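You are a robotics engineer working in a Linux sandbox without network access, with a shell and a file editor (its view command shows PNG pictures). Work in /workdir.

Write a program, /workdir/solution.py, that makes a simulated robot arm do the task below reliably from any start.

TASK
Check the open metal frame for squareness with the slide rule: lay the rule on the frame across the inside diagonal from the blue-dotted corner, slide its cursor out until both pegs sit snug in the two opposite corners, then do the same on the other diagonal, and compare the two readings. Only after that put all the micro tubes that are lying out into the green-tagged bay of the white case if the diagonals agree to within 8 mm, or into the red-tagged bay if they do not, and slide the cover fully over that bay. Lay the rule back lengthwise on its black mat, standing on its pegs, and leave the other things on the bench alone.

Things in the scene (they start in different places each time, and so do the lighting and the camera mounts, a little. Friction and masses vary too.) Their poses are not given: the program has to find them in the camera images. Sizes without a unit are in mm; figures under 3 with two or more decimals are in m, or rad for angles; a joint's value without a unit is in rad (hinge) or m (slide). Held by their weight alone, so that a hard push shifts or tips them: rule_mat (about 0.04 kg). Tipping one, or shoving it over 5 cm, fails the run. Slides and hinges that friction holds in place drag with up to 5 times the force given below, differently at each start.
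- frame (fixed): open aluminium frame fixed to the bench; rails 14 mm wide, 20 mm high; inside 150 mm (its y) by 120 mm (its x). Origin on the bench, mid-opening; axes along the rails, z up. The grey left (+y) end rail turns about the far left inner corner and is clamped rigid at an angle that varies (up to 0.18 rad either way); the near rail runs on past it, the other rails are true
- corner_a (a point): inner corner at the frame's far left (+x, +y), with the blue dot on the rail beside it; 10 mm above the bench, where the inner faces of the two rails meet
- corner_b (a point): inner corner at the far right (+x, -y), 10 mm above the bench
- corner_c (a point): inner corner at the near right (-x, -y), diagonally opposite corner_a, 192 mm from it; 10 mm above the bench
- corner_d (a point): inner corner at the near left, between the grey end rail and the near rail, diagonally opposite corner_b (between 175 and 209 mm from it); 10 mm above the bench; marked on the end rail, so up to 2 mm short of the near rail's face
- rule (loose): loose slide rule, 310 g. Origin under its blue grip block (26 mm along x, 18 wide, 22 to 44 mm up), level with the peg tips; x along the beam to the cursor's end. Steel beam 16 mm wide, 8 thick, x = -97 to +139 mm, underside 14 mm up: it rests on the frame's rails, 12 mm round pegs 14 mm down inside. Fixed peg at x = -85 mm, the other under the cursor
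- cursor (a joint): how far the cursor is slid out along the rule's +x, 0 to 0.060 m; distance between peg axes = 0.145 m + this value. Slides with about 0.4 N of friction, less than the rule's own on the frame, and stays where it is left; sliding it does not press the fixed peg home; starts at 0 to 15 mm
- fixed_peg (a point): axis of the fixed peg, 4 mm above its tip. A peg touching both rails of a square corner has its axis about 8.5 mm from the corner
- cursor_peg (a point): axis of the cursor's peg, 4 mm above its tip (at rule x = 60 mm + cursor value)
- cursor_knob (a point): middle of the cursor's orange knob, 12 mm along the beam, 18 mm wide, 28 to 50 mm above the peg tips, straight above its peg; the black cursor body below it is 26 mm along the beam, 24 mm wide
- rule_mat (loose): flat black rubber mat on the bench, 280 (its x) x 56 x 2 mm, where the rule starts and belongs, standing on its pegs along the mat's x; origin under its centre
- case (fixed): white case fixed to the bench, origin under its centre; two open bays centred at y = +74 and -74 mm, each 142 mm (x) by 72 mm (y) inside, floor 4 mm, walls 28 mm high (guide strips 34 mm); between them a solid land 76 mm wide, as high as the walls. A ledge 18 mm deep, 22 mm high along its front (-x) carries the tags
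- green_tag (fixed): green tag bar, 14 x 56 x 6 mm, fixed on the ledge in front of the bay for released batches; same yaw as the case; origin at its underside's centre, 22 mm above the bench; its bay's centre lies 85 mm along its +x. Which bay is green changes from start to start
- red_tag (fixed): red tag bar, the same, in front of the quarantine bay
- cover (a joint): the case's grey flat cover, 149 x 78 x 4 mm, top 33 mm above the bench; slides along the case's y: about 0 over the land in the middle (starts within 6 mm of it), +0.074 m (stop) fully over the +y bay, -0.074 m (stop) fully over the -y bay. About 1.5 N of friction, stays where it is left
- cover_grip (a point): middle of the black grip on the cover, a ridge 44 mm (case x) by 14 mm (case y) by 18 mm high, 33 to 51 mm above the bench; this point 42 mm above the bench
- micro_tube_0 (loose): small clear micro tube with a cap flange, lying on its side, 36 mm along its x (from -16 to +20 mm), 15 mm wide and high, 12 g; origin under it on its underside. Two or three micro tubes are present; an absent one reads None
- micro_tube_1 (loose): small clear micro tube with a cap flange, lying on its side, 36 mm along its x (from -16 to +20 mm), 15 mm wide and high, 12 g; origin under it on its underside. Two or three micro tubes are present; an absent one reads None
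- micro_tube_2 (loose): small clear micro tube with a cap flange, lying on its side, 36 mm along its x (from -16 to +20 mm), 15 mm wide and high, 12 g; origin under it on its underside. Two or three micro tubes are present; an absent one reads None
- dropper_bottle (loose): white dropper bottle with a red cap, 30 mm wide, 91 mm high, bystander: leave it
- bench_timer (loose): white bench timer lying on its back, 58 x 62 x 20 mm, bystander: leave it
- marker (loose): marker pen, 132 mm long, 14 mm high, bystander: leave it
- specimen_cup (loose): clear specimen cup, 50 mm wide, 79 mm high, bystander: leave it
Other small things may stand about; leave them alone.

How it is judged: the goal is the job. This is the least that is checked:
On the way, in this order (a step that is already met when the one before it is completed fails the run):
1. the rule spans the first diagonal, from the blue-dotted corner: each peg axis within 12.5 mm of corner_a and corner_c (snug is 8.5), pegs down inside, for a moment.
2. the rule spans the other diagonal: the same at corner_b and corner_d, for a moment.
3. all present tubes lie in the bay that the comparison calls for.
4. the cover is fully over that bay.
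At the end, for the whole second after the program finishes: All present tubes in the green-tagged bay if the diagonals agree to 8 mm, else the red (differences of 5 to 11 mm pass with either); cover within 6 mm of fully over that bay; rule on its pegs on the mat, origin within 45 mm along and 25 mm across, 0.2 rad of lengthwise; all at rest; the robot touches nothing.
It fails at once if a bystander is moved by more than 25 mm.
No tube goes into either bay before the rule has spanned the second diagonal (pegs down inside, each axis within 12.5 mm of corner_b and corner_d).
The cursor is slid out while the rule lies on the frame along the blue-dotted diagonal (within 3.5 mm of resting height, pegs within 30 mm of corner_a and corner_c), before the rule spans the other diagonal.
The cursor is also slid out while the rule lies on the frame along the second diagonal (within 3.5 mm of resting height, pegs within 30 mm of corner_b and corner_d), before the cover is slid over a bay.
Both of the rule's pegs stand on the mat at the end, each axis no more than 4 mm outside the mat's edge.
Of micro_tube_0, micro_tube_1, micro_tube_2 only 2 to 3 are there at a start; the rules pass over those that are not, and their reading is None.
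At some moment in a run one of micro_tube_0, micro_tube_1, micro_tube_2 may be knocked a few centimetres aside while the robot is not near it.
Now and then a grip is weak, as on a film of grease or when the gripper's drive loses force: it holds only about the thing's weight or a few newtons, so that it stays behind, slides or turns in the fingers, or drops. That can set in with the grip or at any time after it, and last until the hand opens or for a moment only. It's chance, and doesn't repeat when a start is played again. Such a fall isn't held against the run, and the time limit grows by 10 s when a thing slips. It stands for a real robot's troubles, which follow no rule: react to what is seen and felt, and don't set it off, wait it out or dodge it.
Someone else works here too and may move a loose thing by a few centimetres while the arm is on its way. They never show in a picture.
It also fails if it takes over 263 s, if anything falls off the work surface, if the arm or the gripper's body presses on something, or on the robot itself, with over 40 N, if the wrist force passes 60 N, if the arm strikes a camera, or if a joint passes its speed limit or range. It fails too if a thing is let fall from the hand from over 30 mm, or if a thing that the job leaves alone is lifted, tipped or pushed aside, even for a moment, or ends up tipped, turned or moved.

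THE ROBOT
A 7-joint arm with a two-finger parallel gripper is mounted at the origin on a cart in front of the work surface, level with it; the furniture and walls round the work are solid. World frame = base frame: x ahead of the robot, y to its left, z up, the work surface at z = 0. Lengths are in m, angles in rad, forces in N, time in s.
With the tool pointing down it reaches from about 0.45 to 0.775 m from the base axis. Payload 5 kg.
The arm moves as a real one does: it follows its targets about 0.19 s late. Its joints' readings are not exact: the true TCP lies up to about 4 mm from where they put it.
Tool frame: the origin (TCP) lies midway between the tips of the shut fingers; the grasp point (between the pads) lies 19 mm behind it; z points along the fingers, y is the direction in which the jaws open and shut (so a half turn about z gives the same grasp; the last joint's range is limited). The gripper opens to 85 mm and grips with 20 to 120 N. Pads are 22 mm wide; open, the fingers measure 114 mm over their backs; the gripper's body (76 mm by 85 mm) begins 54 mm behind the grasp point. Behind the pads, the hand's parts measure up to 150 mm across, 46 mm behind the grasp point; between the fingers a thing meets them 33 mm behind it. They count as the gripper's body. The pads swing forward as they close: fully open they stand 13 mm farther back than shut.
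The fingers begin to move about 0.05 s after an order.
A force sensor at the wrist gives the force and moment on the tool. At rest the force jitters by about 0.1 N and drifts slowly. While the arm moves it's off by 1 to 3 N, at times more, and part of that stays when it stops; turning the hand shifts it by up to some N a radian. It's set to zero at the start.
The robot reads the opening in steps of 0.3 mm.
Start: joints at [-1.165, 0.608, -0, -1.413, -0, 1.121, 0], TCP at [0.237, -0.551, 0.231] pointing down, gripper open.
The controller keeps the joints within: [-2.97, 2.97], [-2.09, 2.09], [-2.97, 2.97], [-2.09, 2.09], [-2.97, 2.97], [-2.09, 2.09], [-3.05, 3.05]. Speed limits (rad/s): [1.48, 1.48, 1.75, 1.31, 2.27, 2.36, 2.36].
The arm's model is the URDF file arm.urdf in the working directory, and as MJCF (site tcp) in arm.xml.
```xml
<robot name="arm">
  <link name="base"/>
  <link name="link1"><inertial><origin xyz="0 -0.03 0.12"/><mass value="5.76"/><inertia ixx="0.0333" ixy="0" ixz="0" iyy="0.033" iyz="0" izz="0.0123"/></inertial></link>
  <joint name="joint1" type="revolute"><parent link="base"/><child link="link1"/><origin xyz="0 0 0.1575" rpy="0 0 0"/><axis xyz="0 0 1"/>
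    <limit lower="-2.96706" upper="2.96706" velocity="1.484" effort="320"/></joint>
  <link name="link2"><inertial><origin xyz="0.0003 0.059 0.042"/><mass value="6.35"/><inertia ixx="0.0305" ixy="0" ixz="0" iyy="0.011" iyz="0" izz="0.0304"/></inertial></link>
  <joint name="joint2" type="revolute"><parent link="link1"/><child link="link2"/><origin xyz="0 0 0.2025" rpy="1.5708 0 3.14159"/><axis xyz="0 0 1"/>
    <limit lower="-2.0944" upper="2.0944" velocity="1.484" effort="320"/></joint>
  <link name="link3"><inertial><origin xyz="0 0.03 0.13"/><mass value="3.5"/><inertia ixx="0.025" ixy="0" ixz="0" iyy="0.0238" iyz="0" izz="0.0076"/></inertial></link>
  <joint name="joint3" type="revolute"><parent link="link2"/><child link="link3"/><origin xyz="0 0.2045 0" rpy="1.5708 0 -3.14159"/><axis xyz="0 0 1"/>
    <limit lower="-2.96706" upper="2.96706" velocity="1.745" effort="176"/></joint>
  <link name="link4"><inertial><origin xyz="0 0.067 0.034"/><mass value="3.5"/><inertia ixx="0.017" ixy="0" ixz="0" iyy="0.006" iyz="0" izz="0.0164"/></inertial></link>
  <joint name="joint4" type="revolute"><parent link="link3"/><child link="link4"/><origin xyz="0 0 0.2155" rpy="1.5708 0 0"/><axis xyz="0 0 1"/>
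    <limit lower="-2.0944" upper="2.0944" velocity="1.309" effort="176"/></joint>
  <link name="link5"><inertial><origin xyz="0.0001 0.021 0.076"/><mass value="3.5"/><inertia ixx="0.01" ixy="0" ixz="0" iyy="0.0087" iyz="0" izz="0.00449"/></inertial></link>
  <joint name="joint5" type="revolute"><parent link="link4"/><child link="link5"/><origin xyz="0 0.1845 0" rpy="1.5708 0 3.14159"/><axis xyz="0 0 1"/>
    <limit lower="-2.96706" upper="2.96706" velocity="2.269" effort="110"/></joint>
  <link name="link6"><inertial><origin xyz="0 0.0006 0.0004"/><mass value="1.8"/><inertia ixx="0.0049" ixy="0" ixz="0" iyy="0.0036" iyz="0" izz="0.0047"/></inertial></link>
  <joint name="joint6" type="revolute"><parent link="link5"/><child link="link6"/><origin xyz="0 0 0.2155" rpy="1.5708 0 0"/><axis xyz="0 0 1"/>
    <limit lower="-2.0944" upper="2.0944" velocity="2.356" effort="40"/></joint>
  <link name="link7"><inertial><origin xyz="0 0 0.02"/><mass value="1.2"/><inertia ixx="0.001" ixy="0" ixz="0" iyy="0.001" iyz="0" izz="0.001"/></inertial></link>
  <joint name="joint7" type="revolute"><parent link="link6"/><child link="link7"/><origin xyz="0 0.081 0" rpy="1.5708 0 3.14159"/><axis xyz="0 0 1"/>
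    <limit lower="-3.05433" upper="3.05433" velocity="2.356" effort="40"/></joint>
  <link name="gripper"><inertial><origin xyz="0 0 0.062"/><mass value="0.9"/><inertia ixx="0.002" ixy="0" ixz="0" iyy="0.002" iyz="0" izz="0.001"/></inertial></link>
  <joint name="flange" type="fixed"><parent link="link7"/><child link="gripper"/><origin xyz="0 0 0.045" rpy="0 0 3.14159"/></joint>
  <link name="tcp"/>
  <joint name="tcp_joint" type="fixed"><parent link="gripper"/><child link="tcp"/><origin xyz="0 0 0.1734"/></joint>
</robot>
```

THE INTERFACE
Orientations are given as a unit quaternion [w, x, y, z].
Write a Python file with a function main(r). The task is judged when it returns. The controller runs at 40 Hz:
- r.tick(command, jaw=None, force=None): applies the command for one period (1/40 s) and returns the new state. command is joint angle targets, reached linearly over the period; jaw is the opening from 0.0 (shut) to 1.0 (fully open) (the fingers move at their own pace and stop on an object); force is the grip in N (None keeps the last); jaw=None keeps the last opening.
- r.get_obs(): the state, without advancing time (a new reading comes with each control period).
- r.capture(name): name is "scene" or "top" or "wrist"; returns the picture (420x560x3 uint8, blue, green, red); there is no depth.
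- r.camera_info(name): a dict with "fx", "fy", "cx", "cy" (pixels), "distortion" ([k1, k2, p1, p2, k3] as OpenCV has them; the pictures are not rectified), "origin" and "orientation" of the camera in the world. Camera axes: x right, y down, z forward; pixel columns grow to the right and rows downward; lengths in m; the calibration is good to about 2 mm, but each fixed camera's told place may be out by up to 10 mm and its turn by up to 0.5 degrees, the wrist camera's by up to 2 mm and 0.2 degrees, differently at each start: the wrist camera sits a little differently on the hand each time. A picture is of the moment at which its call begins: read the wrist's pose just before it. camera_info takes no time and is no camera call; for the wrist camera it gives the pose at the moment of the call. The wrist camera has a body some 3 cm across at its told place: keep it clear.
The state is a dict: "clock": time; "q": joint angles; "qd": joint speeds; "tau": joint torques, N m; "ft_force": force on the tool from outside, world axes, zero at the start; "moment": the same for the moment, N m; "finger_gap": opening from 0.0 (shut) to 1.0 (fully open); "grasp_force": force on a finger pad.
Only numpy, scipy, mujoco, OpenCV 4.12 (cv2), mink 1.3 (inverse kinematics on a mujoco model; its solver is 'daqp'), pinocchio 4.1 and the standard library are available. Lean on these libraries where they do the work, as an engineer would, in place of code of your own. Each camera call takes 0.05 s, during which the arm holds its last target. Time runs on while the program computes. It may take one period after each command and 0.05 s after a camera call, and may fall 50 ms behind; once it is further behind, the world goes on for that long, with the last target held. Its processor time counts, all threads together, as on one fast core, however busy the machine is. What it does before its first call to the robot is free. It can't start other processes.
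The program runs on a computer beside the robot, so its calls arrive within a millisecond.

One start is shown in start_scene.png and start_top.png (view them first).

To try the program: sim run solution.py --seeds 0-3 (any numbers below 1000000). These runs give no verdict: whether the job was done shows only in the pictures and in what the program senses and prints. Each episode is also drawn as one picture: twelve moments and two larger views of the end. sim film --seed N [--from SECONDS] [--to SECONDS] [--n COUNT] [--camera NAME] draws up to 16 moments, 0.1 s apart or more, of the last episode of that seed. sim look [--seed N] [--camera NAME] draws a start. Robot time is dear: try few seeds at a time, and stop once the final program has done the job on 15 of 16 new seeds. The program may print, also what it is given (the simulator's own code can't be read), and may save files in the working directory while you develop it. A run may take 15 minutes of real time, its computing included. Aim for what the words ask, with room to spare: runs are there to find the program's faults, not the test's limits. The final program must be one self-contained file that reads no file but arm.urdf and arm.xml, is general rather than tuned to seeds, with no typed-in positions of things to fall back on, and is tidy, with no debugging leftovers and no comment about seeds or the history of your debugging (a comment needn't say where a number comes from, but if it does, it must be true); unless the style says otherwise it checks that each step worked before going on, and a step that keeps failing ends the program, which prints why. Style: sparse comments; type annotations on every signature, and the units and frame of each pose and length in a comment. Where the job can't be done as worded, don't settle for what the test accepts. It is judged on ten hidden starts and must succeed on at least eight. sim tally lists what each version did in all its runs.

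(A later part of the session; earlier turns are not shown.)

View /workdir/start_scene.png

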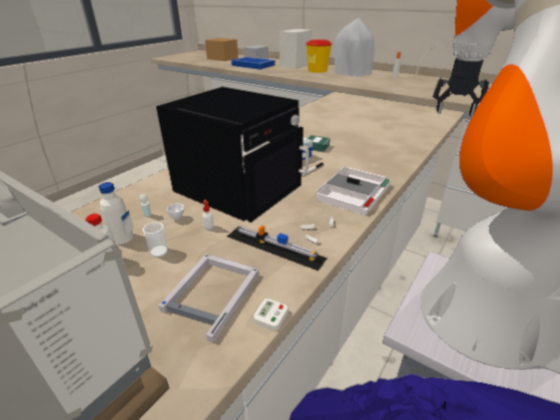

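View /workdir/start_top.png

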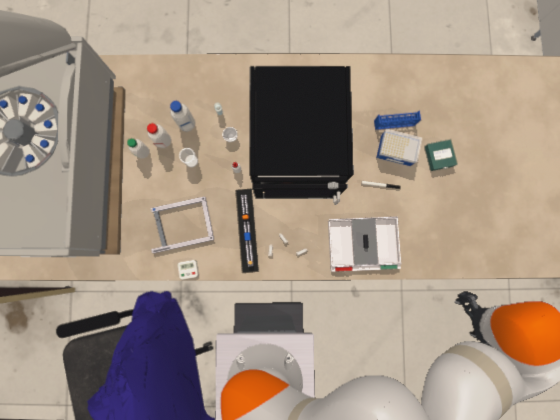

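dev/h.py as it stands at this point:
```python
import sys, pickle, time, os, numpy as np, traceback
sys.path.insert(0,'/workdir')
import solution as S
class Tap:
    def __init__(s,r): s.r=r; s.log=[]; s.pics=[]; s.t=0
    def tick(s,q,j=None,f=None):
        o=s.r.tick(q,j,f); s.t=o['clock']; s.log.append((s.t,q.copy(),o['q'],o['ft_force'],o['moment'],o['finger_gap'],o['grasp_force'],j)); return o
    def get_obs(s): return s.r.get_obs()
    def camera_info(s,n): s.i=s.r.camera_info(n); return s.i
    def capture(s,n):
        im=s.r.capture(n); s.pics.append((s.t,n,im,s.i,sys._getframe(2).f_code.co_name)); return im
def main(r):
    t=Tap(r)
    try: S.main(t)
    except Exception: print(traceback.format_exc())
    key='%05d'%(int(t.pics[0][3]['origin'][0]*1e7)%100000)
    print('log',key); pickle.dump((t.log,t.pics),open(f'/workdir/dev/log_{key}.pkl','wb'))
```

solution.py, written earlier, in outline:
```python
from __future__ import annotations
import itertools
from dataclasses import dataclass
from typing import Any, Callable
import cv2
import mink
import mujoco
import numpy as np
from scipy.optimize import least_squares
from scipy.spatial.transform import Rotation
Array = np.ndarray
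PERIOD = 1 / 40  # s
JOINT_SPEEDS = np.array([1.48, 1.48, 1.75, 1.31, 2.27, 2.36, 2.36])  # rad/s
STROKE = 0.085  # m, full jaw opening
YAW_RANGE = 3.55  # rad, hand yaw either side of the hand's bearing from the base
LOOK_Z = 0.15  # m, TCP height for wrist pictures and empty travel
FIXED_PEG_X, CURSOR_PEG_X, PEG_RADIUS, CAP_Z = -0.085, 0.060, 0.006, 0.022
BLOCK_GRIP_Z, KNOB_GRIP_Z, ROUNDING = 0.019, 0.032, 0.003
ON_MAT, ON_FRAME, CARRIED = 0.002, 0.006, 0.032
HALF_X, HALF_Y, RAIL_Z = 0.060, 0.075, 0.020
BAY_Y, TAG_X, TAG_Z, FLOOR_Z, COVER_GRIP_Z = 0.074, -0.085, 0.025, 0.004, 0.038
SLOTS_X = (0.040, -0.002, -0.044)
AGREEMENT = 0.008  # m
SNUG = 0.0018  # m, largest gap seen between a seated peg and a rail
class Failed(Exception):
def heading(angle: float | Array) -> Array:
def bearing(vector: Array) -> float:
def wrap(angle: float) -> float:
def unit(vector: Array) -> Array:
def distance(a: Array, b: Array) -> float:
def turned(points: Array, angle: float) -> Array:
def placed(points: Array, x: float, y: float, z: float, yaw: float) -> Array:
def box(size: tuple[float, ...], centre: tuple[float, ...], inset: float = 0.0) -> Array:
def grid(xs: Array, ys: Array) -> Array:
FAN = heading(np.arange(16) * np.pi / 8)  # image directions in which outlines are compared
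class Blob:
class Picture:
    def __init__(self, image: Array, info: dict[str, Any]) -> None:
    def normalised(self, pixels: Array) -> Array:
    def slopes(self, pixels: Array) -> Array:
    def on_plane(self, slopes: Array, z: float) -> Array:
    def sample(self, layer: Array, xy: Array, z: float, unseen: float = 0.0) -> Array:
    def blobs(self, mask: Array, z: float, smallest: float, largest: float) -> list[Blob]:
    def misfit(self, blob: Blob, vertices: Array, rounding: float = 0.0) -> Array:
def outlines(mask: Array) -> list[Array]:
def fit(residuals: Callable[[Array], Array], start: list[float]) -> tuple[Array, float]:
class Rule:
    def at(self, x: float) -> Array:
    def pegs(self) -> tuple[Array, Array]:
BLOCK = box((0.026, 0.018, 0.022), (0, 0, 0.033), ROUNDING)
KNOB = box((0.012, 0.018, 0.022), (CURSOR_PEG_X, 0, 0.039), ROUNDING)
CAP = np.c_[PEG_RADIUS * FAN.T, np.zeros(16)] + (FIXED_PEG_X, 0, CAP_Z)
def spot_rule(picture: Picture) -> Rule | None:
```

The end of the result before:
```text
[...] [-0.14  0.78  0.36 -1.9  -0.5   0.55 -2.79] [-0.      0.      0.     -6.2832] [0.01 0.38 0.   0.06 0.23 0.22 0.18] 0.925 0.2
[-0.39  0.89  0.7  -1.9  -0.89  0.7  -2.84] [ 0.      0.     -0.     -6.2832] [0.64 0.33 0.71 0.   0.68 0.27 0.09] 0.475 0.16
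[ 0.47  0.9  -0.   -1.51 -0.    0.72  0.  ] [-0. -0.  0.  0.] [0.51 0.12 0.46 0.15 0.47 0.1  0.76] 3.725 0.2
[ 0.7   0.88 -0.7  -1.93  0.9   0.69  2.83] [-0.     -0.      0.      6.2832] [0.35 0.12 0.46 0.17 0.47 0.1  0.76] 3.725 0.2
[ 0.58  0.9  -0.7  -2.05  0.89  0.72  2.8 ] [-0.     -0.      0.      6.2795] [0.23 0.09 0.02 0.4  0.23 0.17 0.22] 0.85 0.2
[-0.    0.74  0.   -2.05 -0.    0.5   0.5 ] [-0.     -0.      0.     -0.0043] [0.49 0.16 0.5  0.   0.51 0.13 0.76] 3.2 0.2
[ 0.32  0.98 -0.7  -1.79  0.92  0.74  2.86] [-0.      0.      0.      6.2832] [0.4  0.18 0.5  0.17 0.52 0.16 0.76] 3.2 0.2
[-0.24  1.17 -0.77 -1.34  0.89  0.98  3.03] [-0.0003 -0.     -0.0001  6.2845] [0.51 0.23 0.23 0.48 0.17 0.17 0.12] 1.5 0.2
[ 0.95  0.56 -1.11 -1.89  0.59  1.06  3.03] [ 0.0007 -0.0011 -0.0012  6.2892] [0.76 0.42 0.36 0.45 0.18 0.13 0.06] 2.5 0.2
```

```bash
cd /workdir; rm dev/log_*; sim run dev/h.py --seeds 0-1
```

```text
seed 0: ran (136.05 s, 0.15 s of it while the program computed)
  peaks (forces smoothed over 0.04 s; joint_speed as a share of its limit): {'wrist_N': 25.24, 'joint_speed': 0.75}; upsets: ['micro_tube_0 knocked at 46.3 s']
  printed:
    DBG 0 [np.float64(0.45), np.float64(12.0)] 4.9 12.99 29.82
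    DBG 0 [np.float64(1.79), np.float64(-0.34)] 4.6 28.0 29.82
    DBG 1 [np.float64(0.34), np.float64(17.15)] 4.2 1.86 22.59
    DBG 1 [np.float64(1.14), np.float64(-0.43)] 4.5 22.18 22.56
    diagonals read 173.0 and 167.2 mm: green bay
    DBG cover -0.07299999999999998
    DBG mat -0.021549605023729986 0.0014187553174531368 0.0003477800139344289
    done
    log 84966
seed 1: ran (155.57 s, 0.35 s of it while the program computed)
  peaks (forces smoothed over 0.04 s; joint_speed as a share of its limit): {'wrist_N': 29.52, 'joint_speed': 0.75}; upsets: ['micro_tube_1 knocked at 38.7 s']
  printed:
    DBG 0 [np.float64(0.08), np.float64(22.12)] 5.0 2.28 30.39
    DBG 0 [np.float64(0.8), np.float64(-0.27)] 4.7 29.9 30.39
    DBG 1 [np.float64(0.16), np.float64(24.83)] 4.9 1.2 32.9
    DBG 1 [np.float64(0.47), np.float64(-0.3)] 4.3 32.8 32.74
    diagonals read 174.9 and 177.8 mm: green bay
    DBG cover -0.07299999999999998
    132 s, put the rule back: cannot see the rule
    139 s, put the rule back: cannot see the rule
    146 s, put the rule back: cannot see the rule
    153 s, put the rule back: cannot see the rule
    stopped: could not put the rule back in 4 tries
    log 33258
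seed 0 drawn, picture: /workdir/pics/film_11_0.png
seed 1 drawn, picture: /workdir/pics/film_11_1.png
2 run
```

```bash
cd /workdir; cat > dev/show.py <<'E'
import sys,pickle,cv2,numpy as np
log,pics=pickle.load(open(f'dev/log_{sys.argv[1]}.pkl','rb'))
t0,t1=(float(sys.argv[2]),float(sys.argv[3])) if len(sys.argv)>2 else (0,999)
ims=[]
for t,n,im,i,w in pics:
    if t0<=t<=t1:
        im=np.clip(im*1.3,0,255).astype('uint8') if n=='wrist' else im.copy(); cv2.putText(im,f'{t:.1f} {w}',(5,25),0,.8,(0,255,255),2); ims.append(im)
c=6 if len(ims)>12 else 3
while len(ims)%c: ims.append(ims[0]*0)
m=np.vstack([np.hstack(ims[i:i+c]) for i in range(0,len(ims),c)])
if c==6: m=cv2.resize(m,None,fx=.58,fy=.58,interpolation=cv2.INTER_AREA)
cv2.imwrite('pics/m.png',m)
E
cat > dev/plot.py <<'E'
import sys,pickle,cv2,numpy as np,mujoco
log,pics=pickle.load(open(f'dev/log_{sys.argv[1]}.pkl','rb'))
t0,t1=float(sys.argv[2]),float(sys.argv[3])
m=mujoco.MjModel.from_xml_path('arm.xml'); d=mujoco.MjData(m)
def fk(q): d.qpos[:]=q; mujoco.mj_kinematics(m,d); return d.site_xpos[0].copy()
L=[l for l in log if t0<=l[0]<=t1]; T=np.array([l[0] for l in L])
P=np.array([fk(l[2]) for l in L])*1000
panels=[('F',np.array([l[3] for l in L])),('M',np.array([l[4] for l in L])),('z',P[:,2:]),('xy',P[:,:2]-P[:,:2].mean(0)),('gap,gf',np.array([[l[5]*85,l[6]] for l in L]))]
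W=1800;H=230; im=np.full((H*len(panels),W,3),255,'uint8')
for k,(n,Y) in enumerate(panels):
    lo,hi=Y.min(),Y.max()+1e-6; fy=lambda y:(k*H+H-15-(y-lo)/(hi-lo)*(H-30))
    for y in np.linspace(lo,hi,5): cv2.line(im,(0,int(fy(y))),(W,int(fy(y))),(225,)*3); cv2.putText(im,f'{n} {y:.2f}',(0,int(fy(y))),0,.45,(0,0,0))
    for t in np.arange(np.ceil(t0),t1,max(1,int((t1-t0)/30))): x=int((t-t0)/(t1-t0)*W); cv2.line(im,(x,k*H),(x,k*H+H),(235,)*3); cv2.putText(im,f'{t:.0f}',(x,k*H+H-2),0,.4,(0,0,0))
    for j in range(Y.shape[1]): cv2.polylines(im,[np.c_[(T-t0)/(t1-t0)*W,fy(Y[:,j])].astype(np.int32)],False,[(0,0,255),(0,160,0),(255,0,0)][j])
cv2.imwrite('pics/p.png',im)
E
python dev/show.py 33258; python dev/plot.py 84966 12 46
```

View /workdir/pics/m.png

View /workdir/pics/p.png

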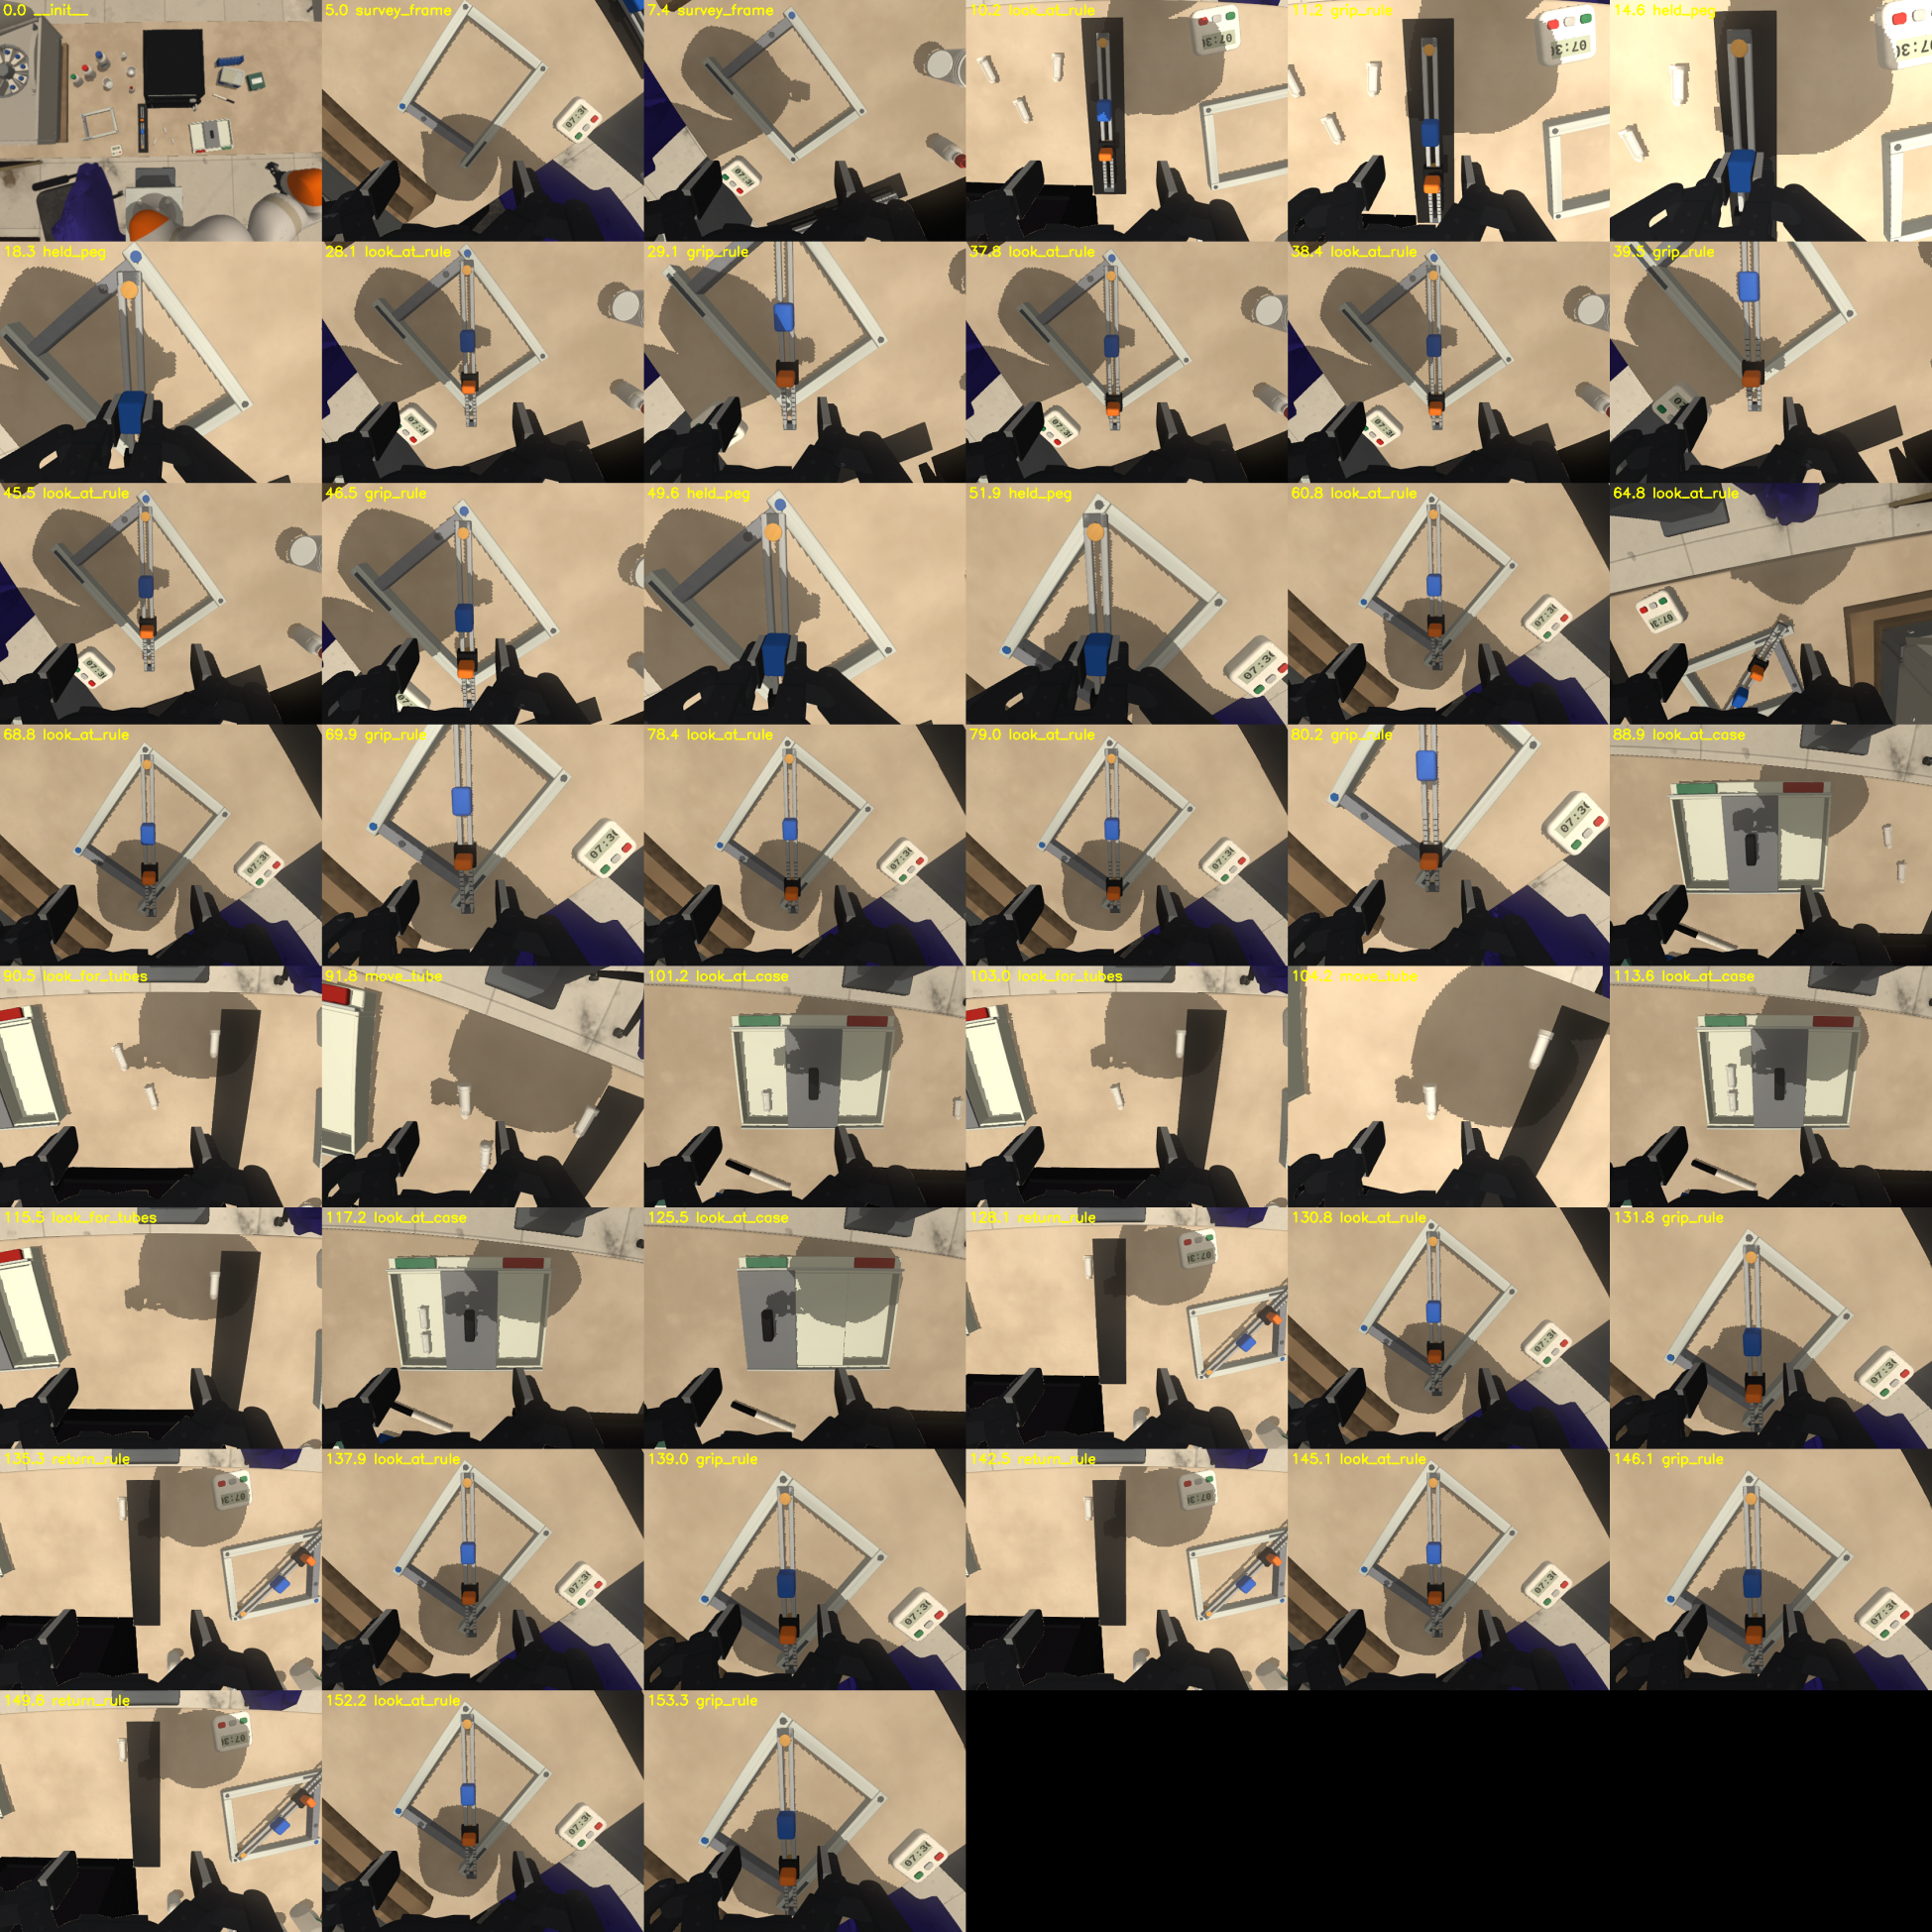

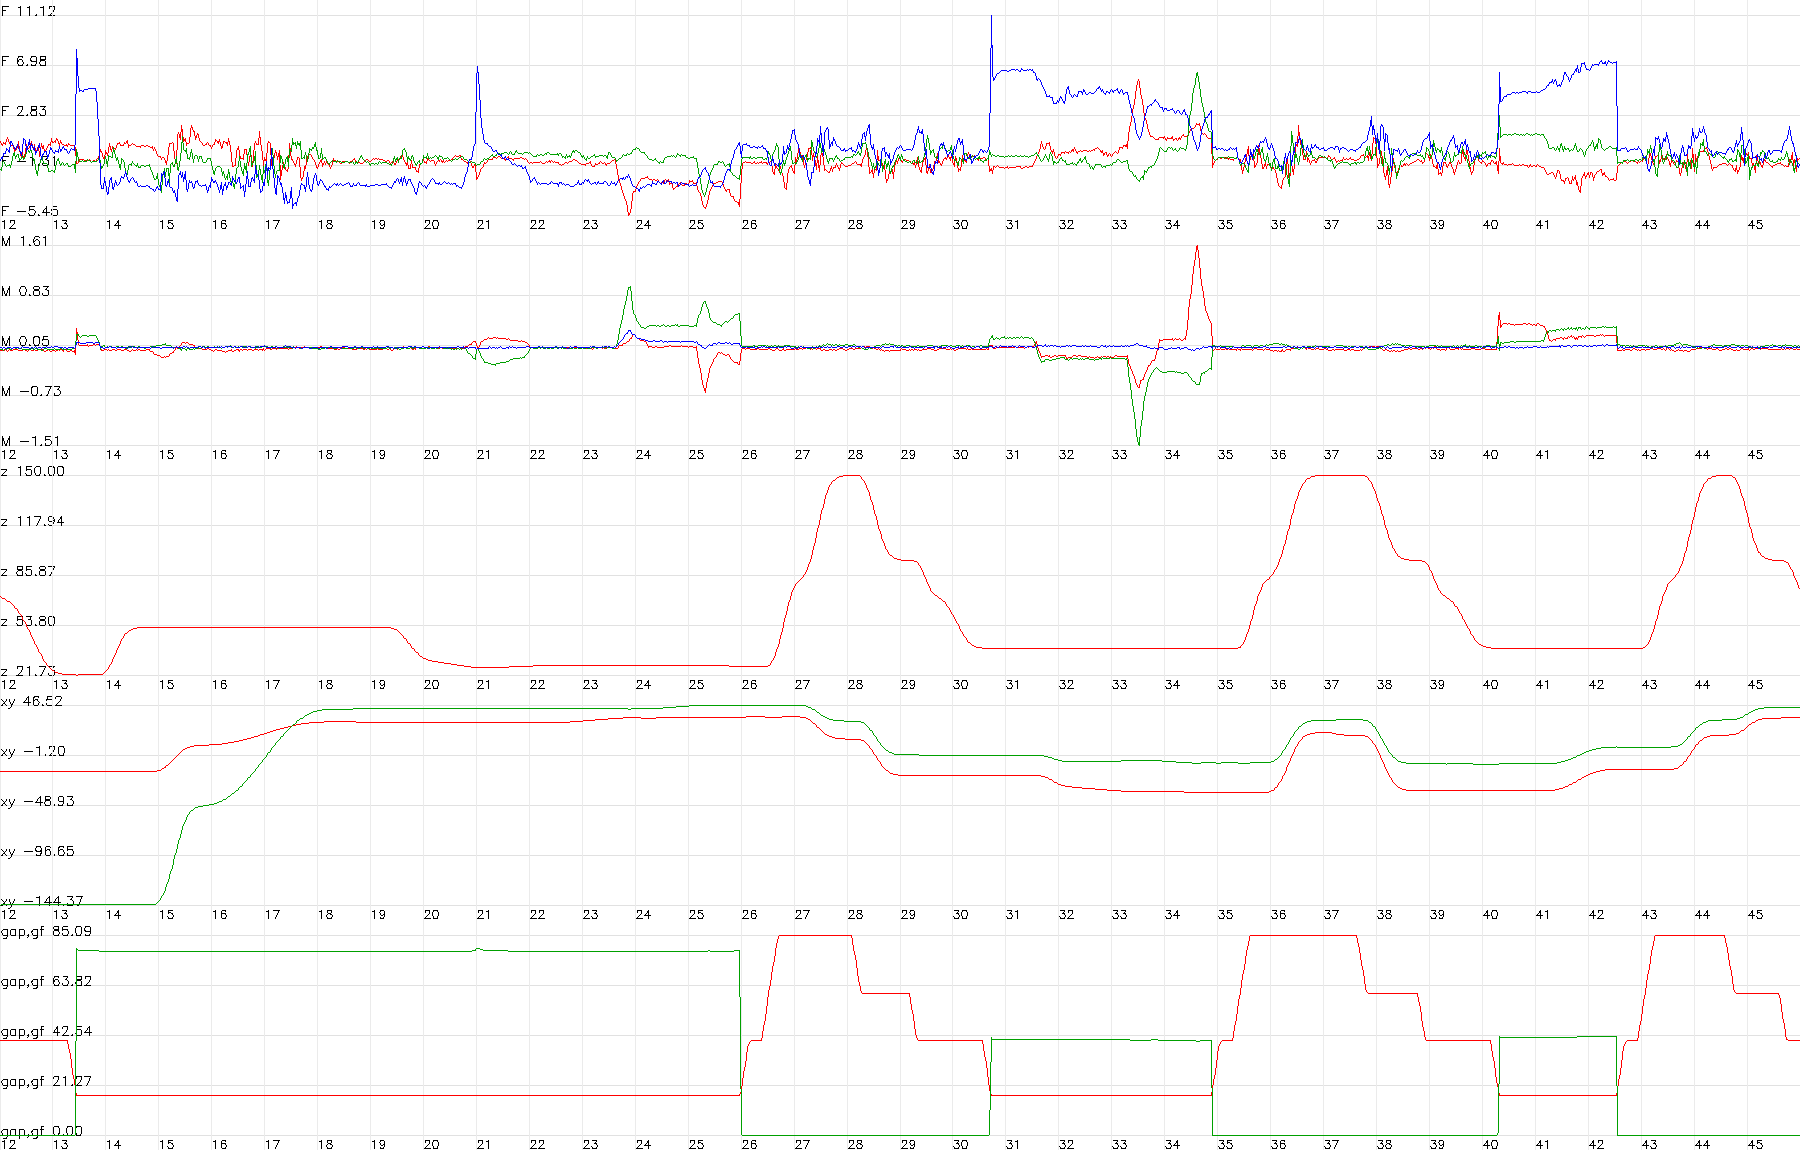

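```bash
cd /workdir; cat > dev/t2.py <<'E'
import sys,pickle,glob,time,numpy as np
sys.path.insert(0,'.'); from solution import *
log,pics=pickle.load(open('dev/log_33258.pkl','rb'))
o=[]
for t,n,im,i,w in pics:
    if round(t,1) in (60.8,131.8,117.2):
        P=Picture(im,i); v=im.copy(); v[P.warm]=(0,0,255); v[P.blue]=(255,0,0); o.append(np.vstack([im,v]))
        print(t,spot_rule(P),find_rule(P,.006),[(b.xy,b.area) for b in P.blobs(P.warm,.04,50,2000)])
cv2.imwrite('pics/m.png',np.hstack(o))
o=[]
for k in ('33258','84966'):
  log,pics=pickle.load(open(f'dev/log_{k}.pkl','rb'))
  c=[p for p in pics if p[4]=='look_at_case'][-2]
  P=Picture(c[2],c[3]); o.append(cv2.resize(np.vstack([c[2][50:320,100:450],cv2.cvtColor(np.clip(P.greyness*500,0,255).astype('uint8'),8)[50:320,100:450]]),None,fx=2.5,fy=2.5))
cv2.imwrite('pics/m2.png',np.hstack(o))
E
python dev/t2.py
```

View /workdir/pics/m.png

View /workdir/pics/m2.png

```text
60.8 Rule(xy=array([0.34715951, 0.36366454]), z=0.002, yaw=-0.18561574525052532, cursor=0.06484594801209906) None [(array([0.46889418, 0.34177088]), 365.51248724060133), (array([0.58280675, 0.24637619]), 84.35853840317577)]
117.15 None None []
131.7833 Rule(xy=array([0.35179548, 0.33736676]), z=0.002, yaw=0.04141705208383233, cursor=0.05716521900029191) None [(array([0.46734549, 0.34392444]), 464.91906331432983), (array([0.58296195, 0.24604024]), 83.56878310348839)]
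```

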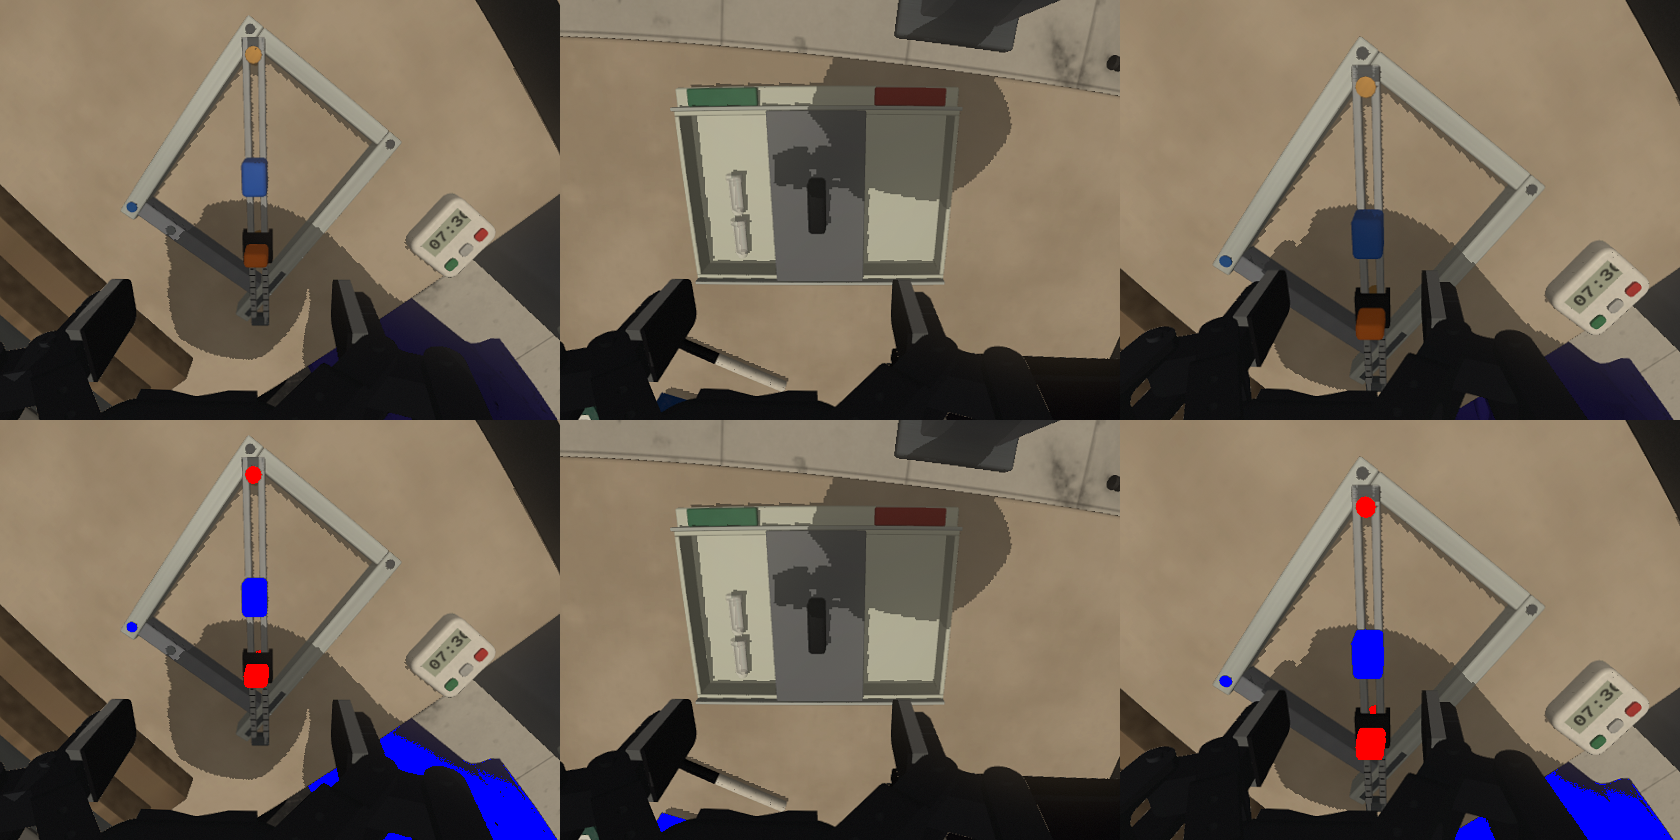

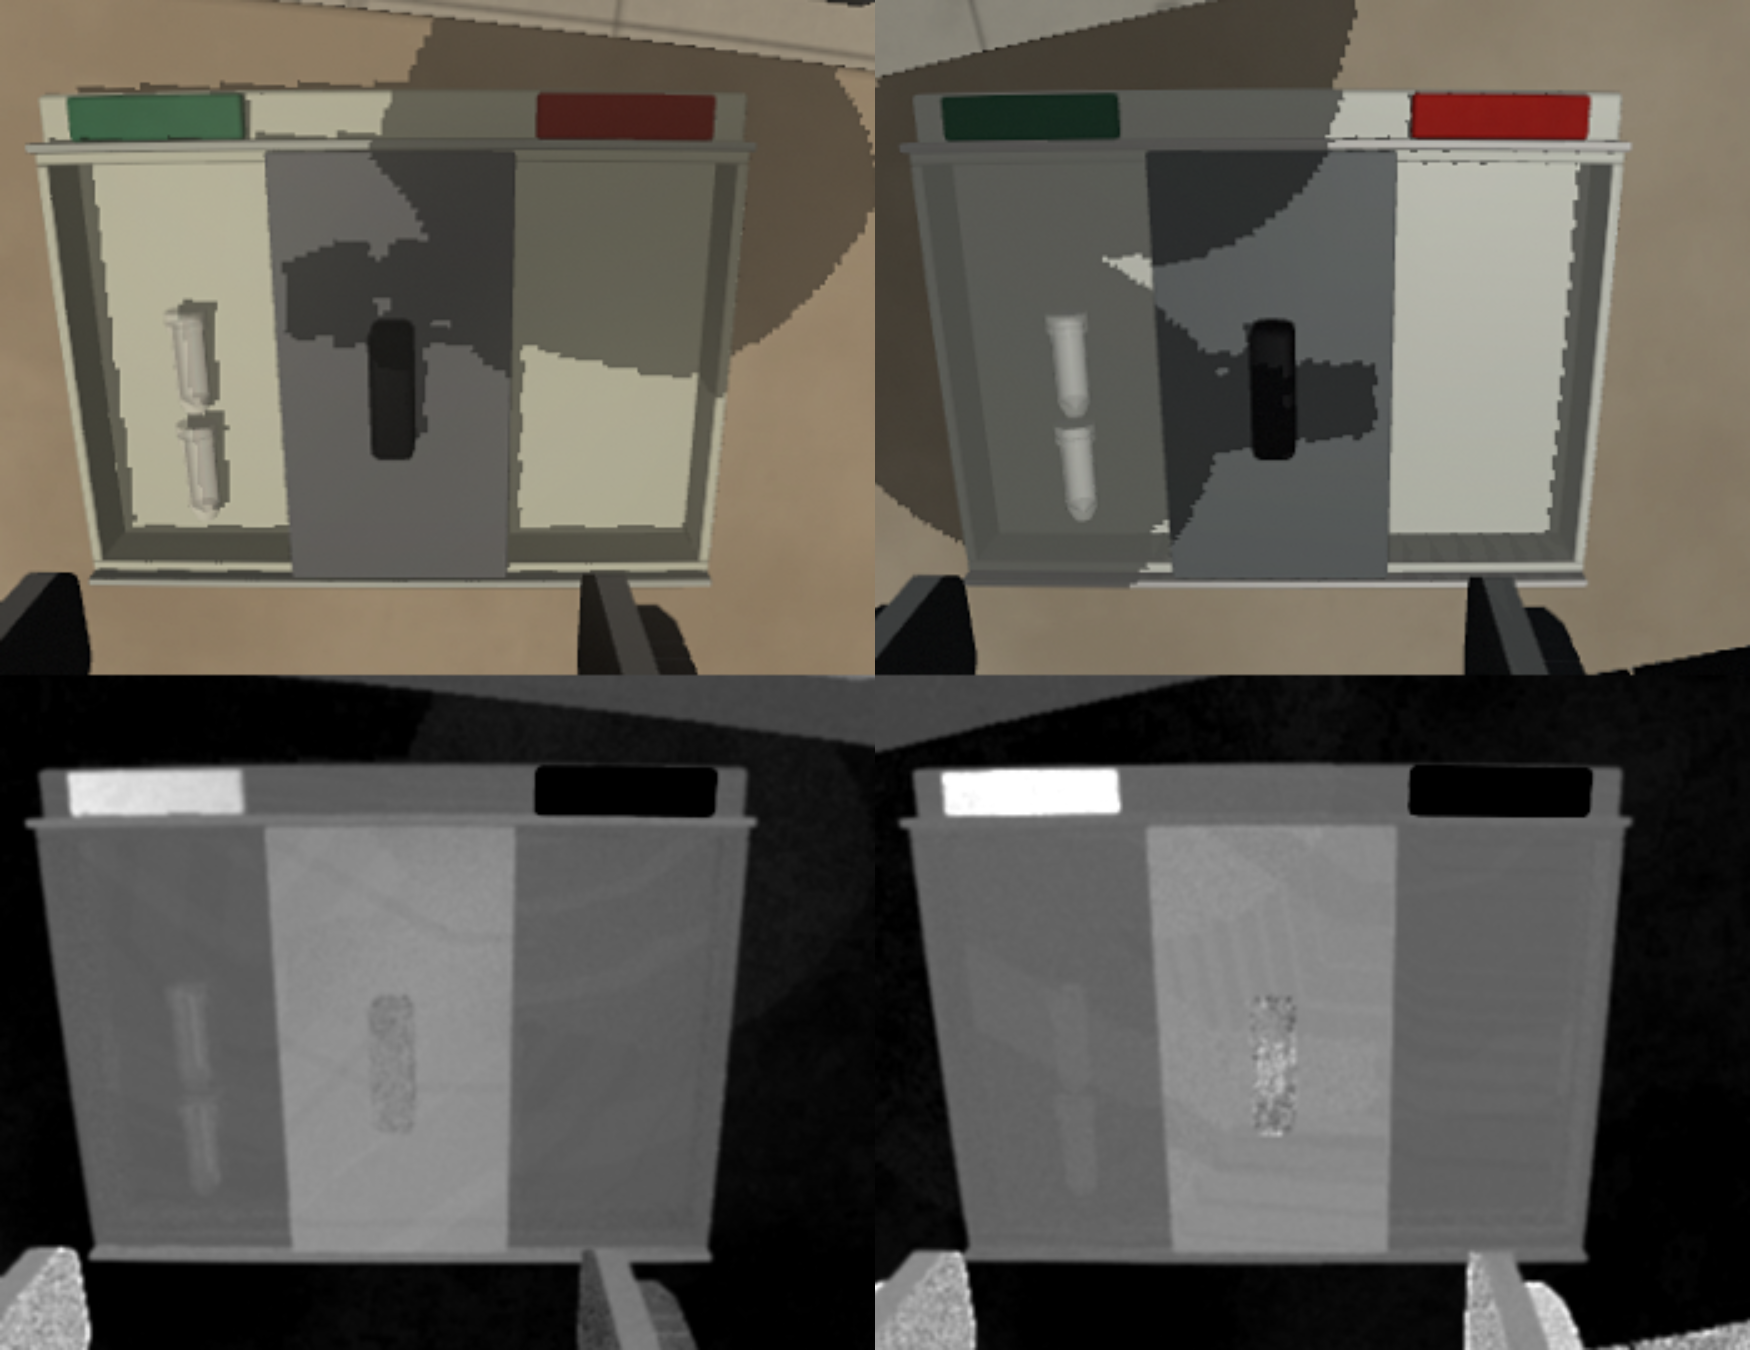

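```bash
cd /workdir; cat > dev/t3.py <<'E'
import sys,pickle,glob,time,numpy as np
sys.path.insert(0,'.'); from solution import *
o=[]
for k in ('33258','84966'):
  log,pics=pickle.load(open(f'dev/log_{k}.pkl','rb'))
  o+=[(p[2],p[3]) for p in pics if p[4]=='look_at_case'][1:-1]
for f in sorted(glob.glob('dev/v_*.pkl')):
    d=pickle.load(open(f,'rb')); o.append(d[2][1:3])
v=[]
for im,i in o:
  P=Picture(im,i); c=find_case(P)
  g=np.hypot(cv2.Sobel(P.shade,-1,1,0,ksize=1),cv2.Sobel(P.shade,-1,0,1,ksize=1))/2
  pts=c.xy+turned(grid(np.arange(-100,90)*.001,np.arange(-125,125)*.001),c.yaw)
  t=cv2.medianBlur(np.clip(g*5000,0,255).astype('uint8'),7)
  v.append(np.vstack([P.sample(P.value,pts,.011),P.sample(t,pts,.011)]))
while len(v)%6: v.append(v[0]*0)
cv2.imwrite('pics/m.png',cv2.resize(np.vstack([np.hstack(v[i:i+6]) for i in range(0,len(v),6)]),None,fx=1.3,fy=1.3))
E
python dev/t3.py
```

View /workdir/pics/m.png

```text
[ WARN:0@0.610] global loadsave.cpp:1063 imwrite_ Unsupported depth image for selected encoder is fallbacked to CV_8U.
```

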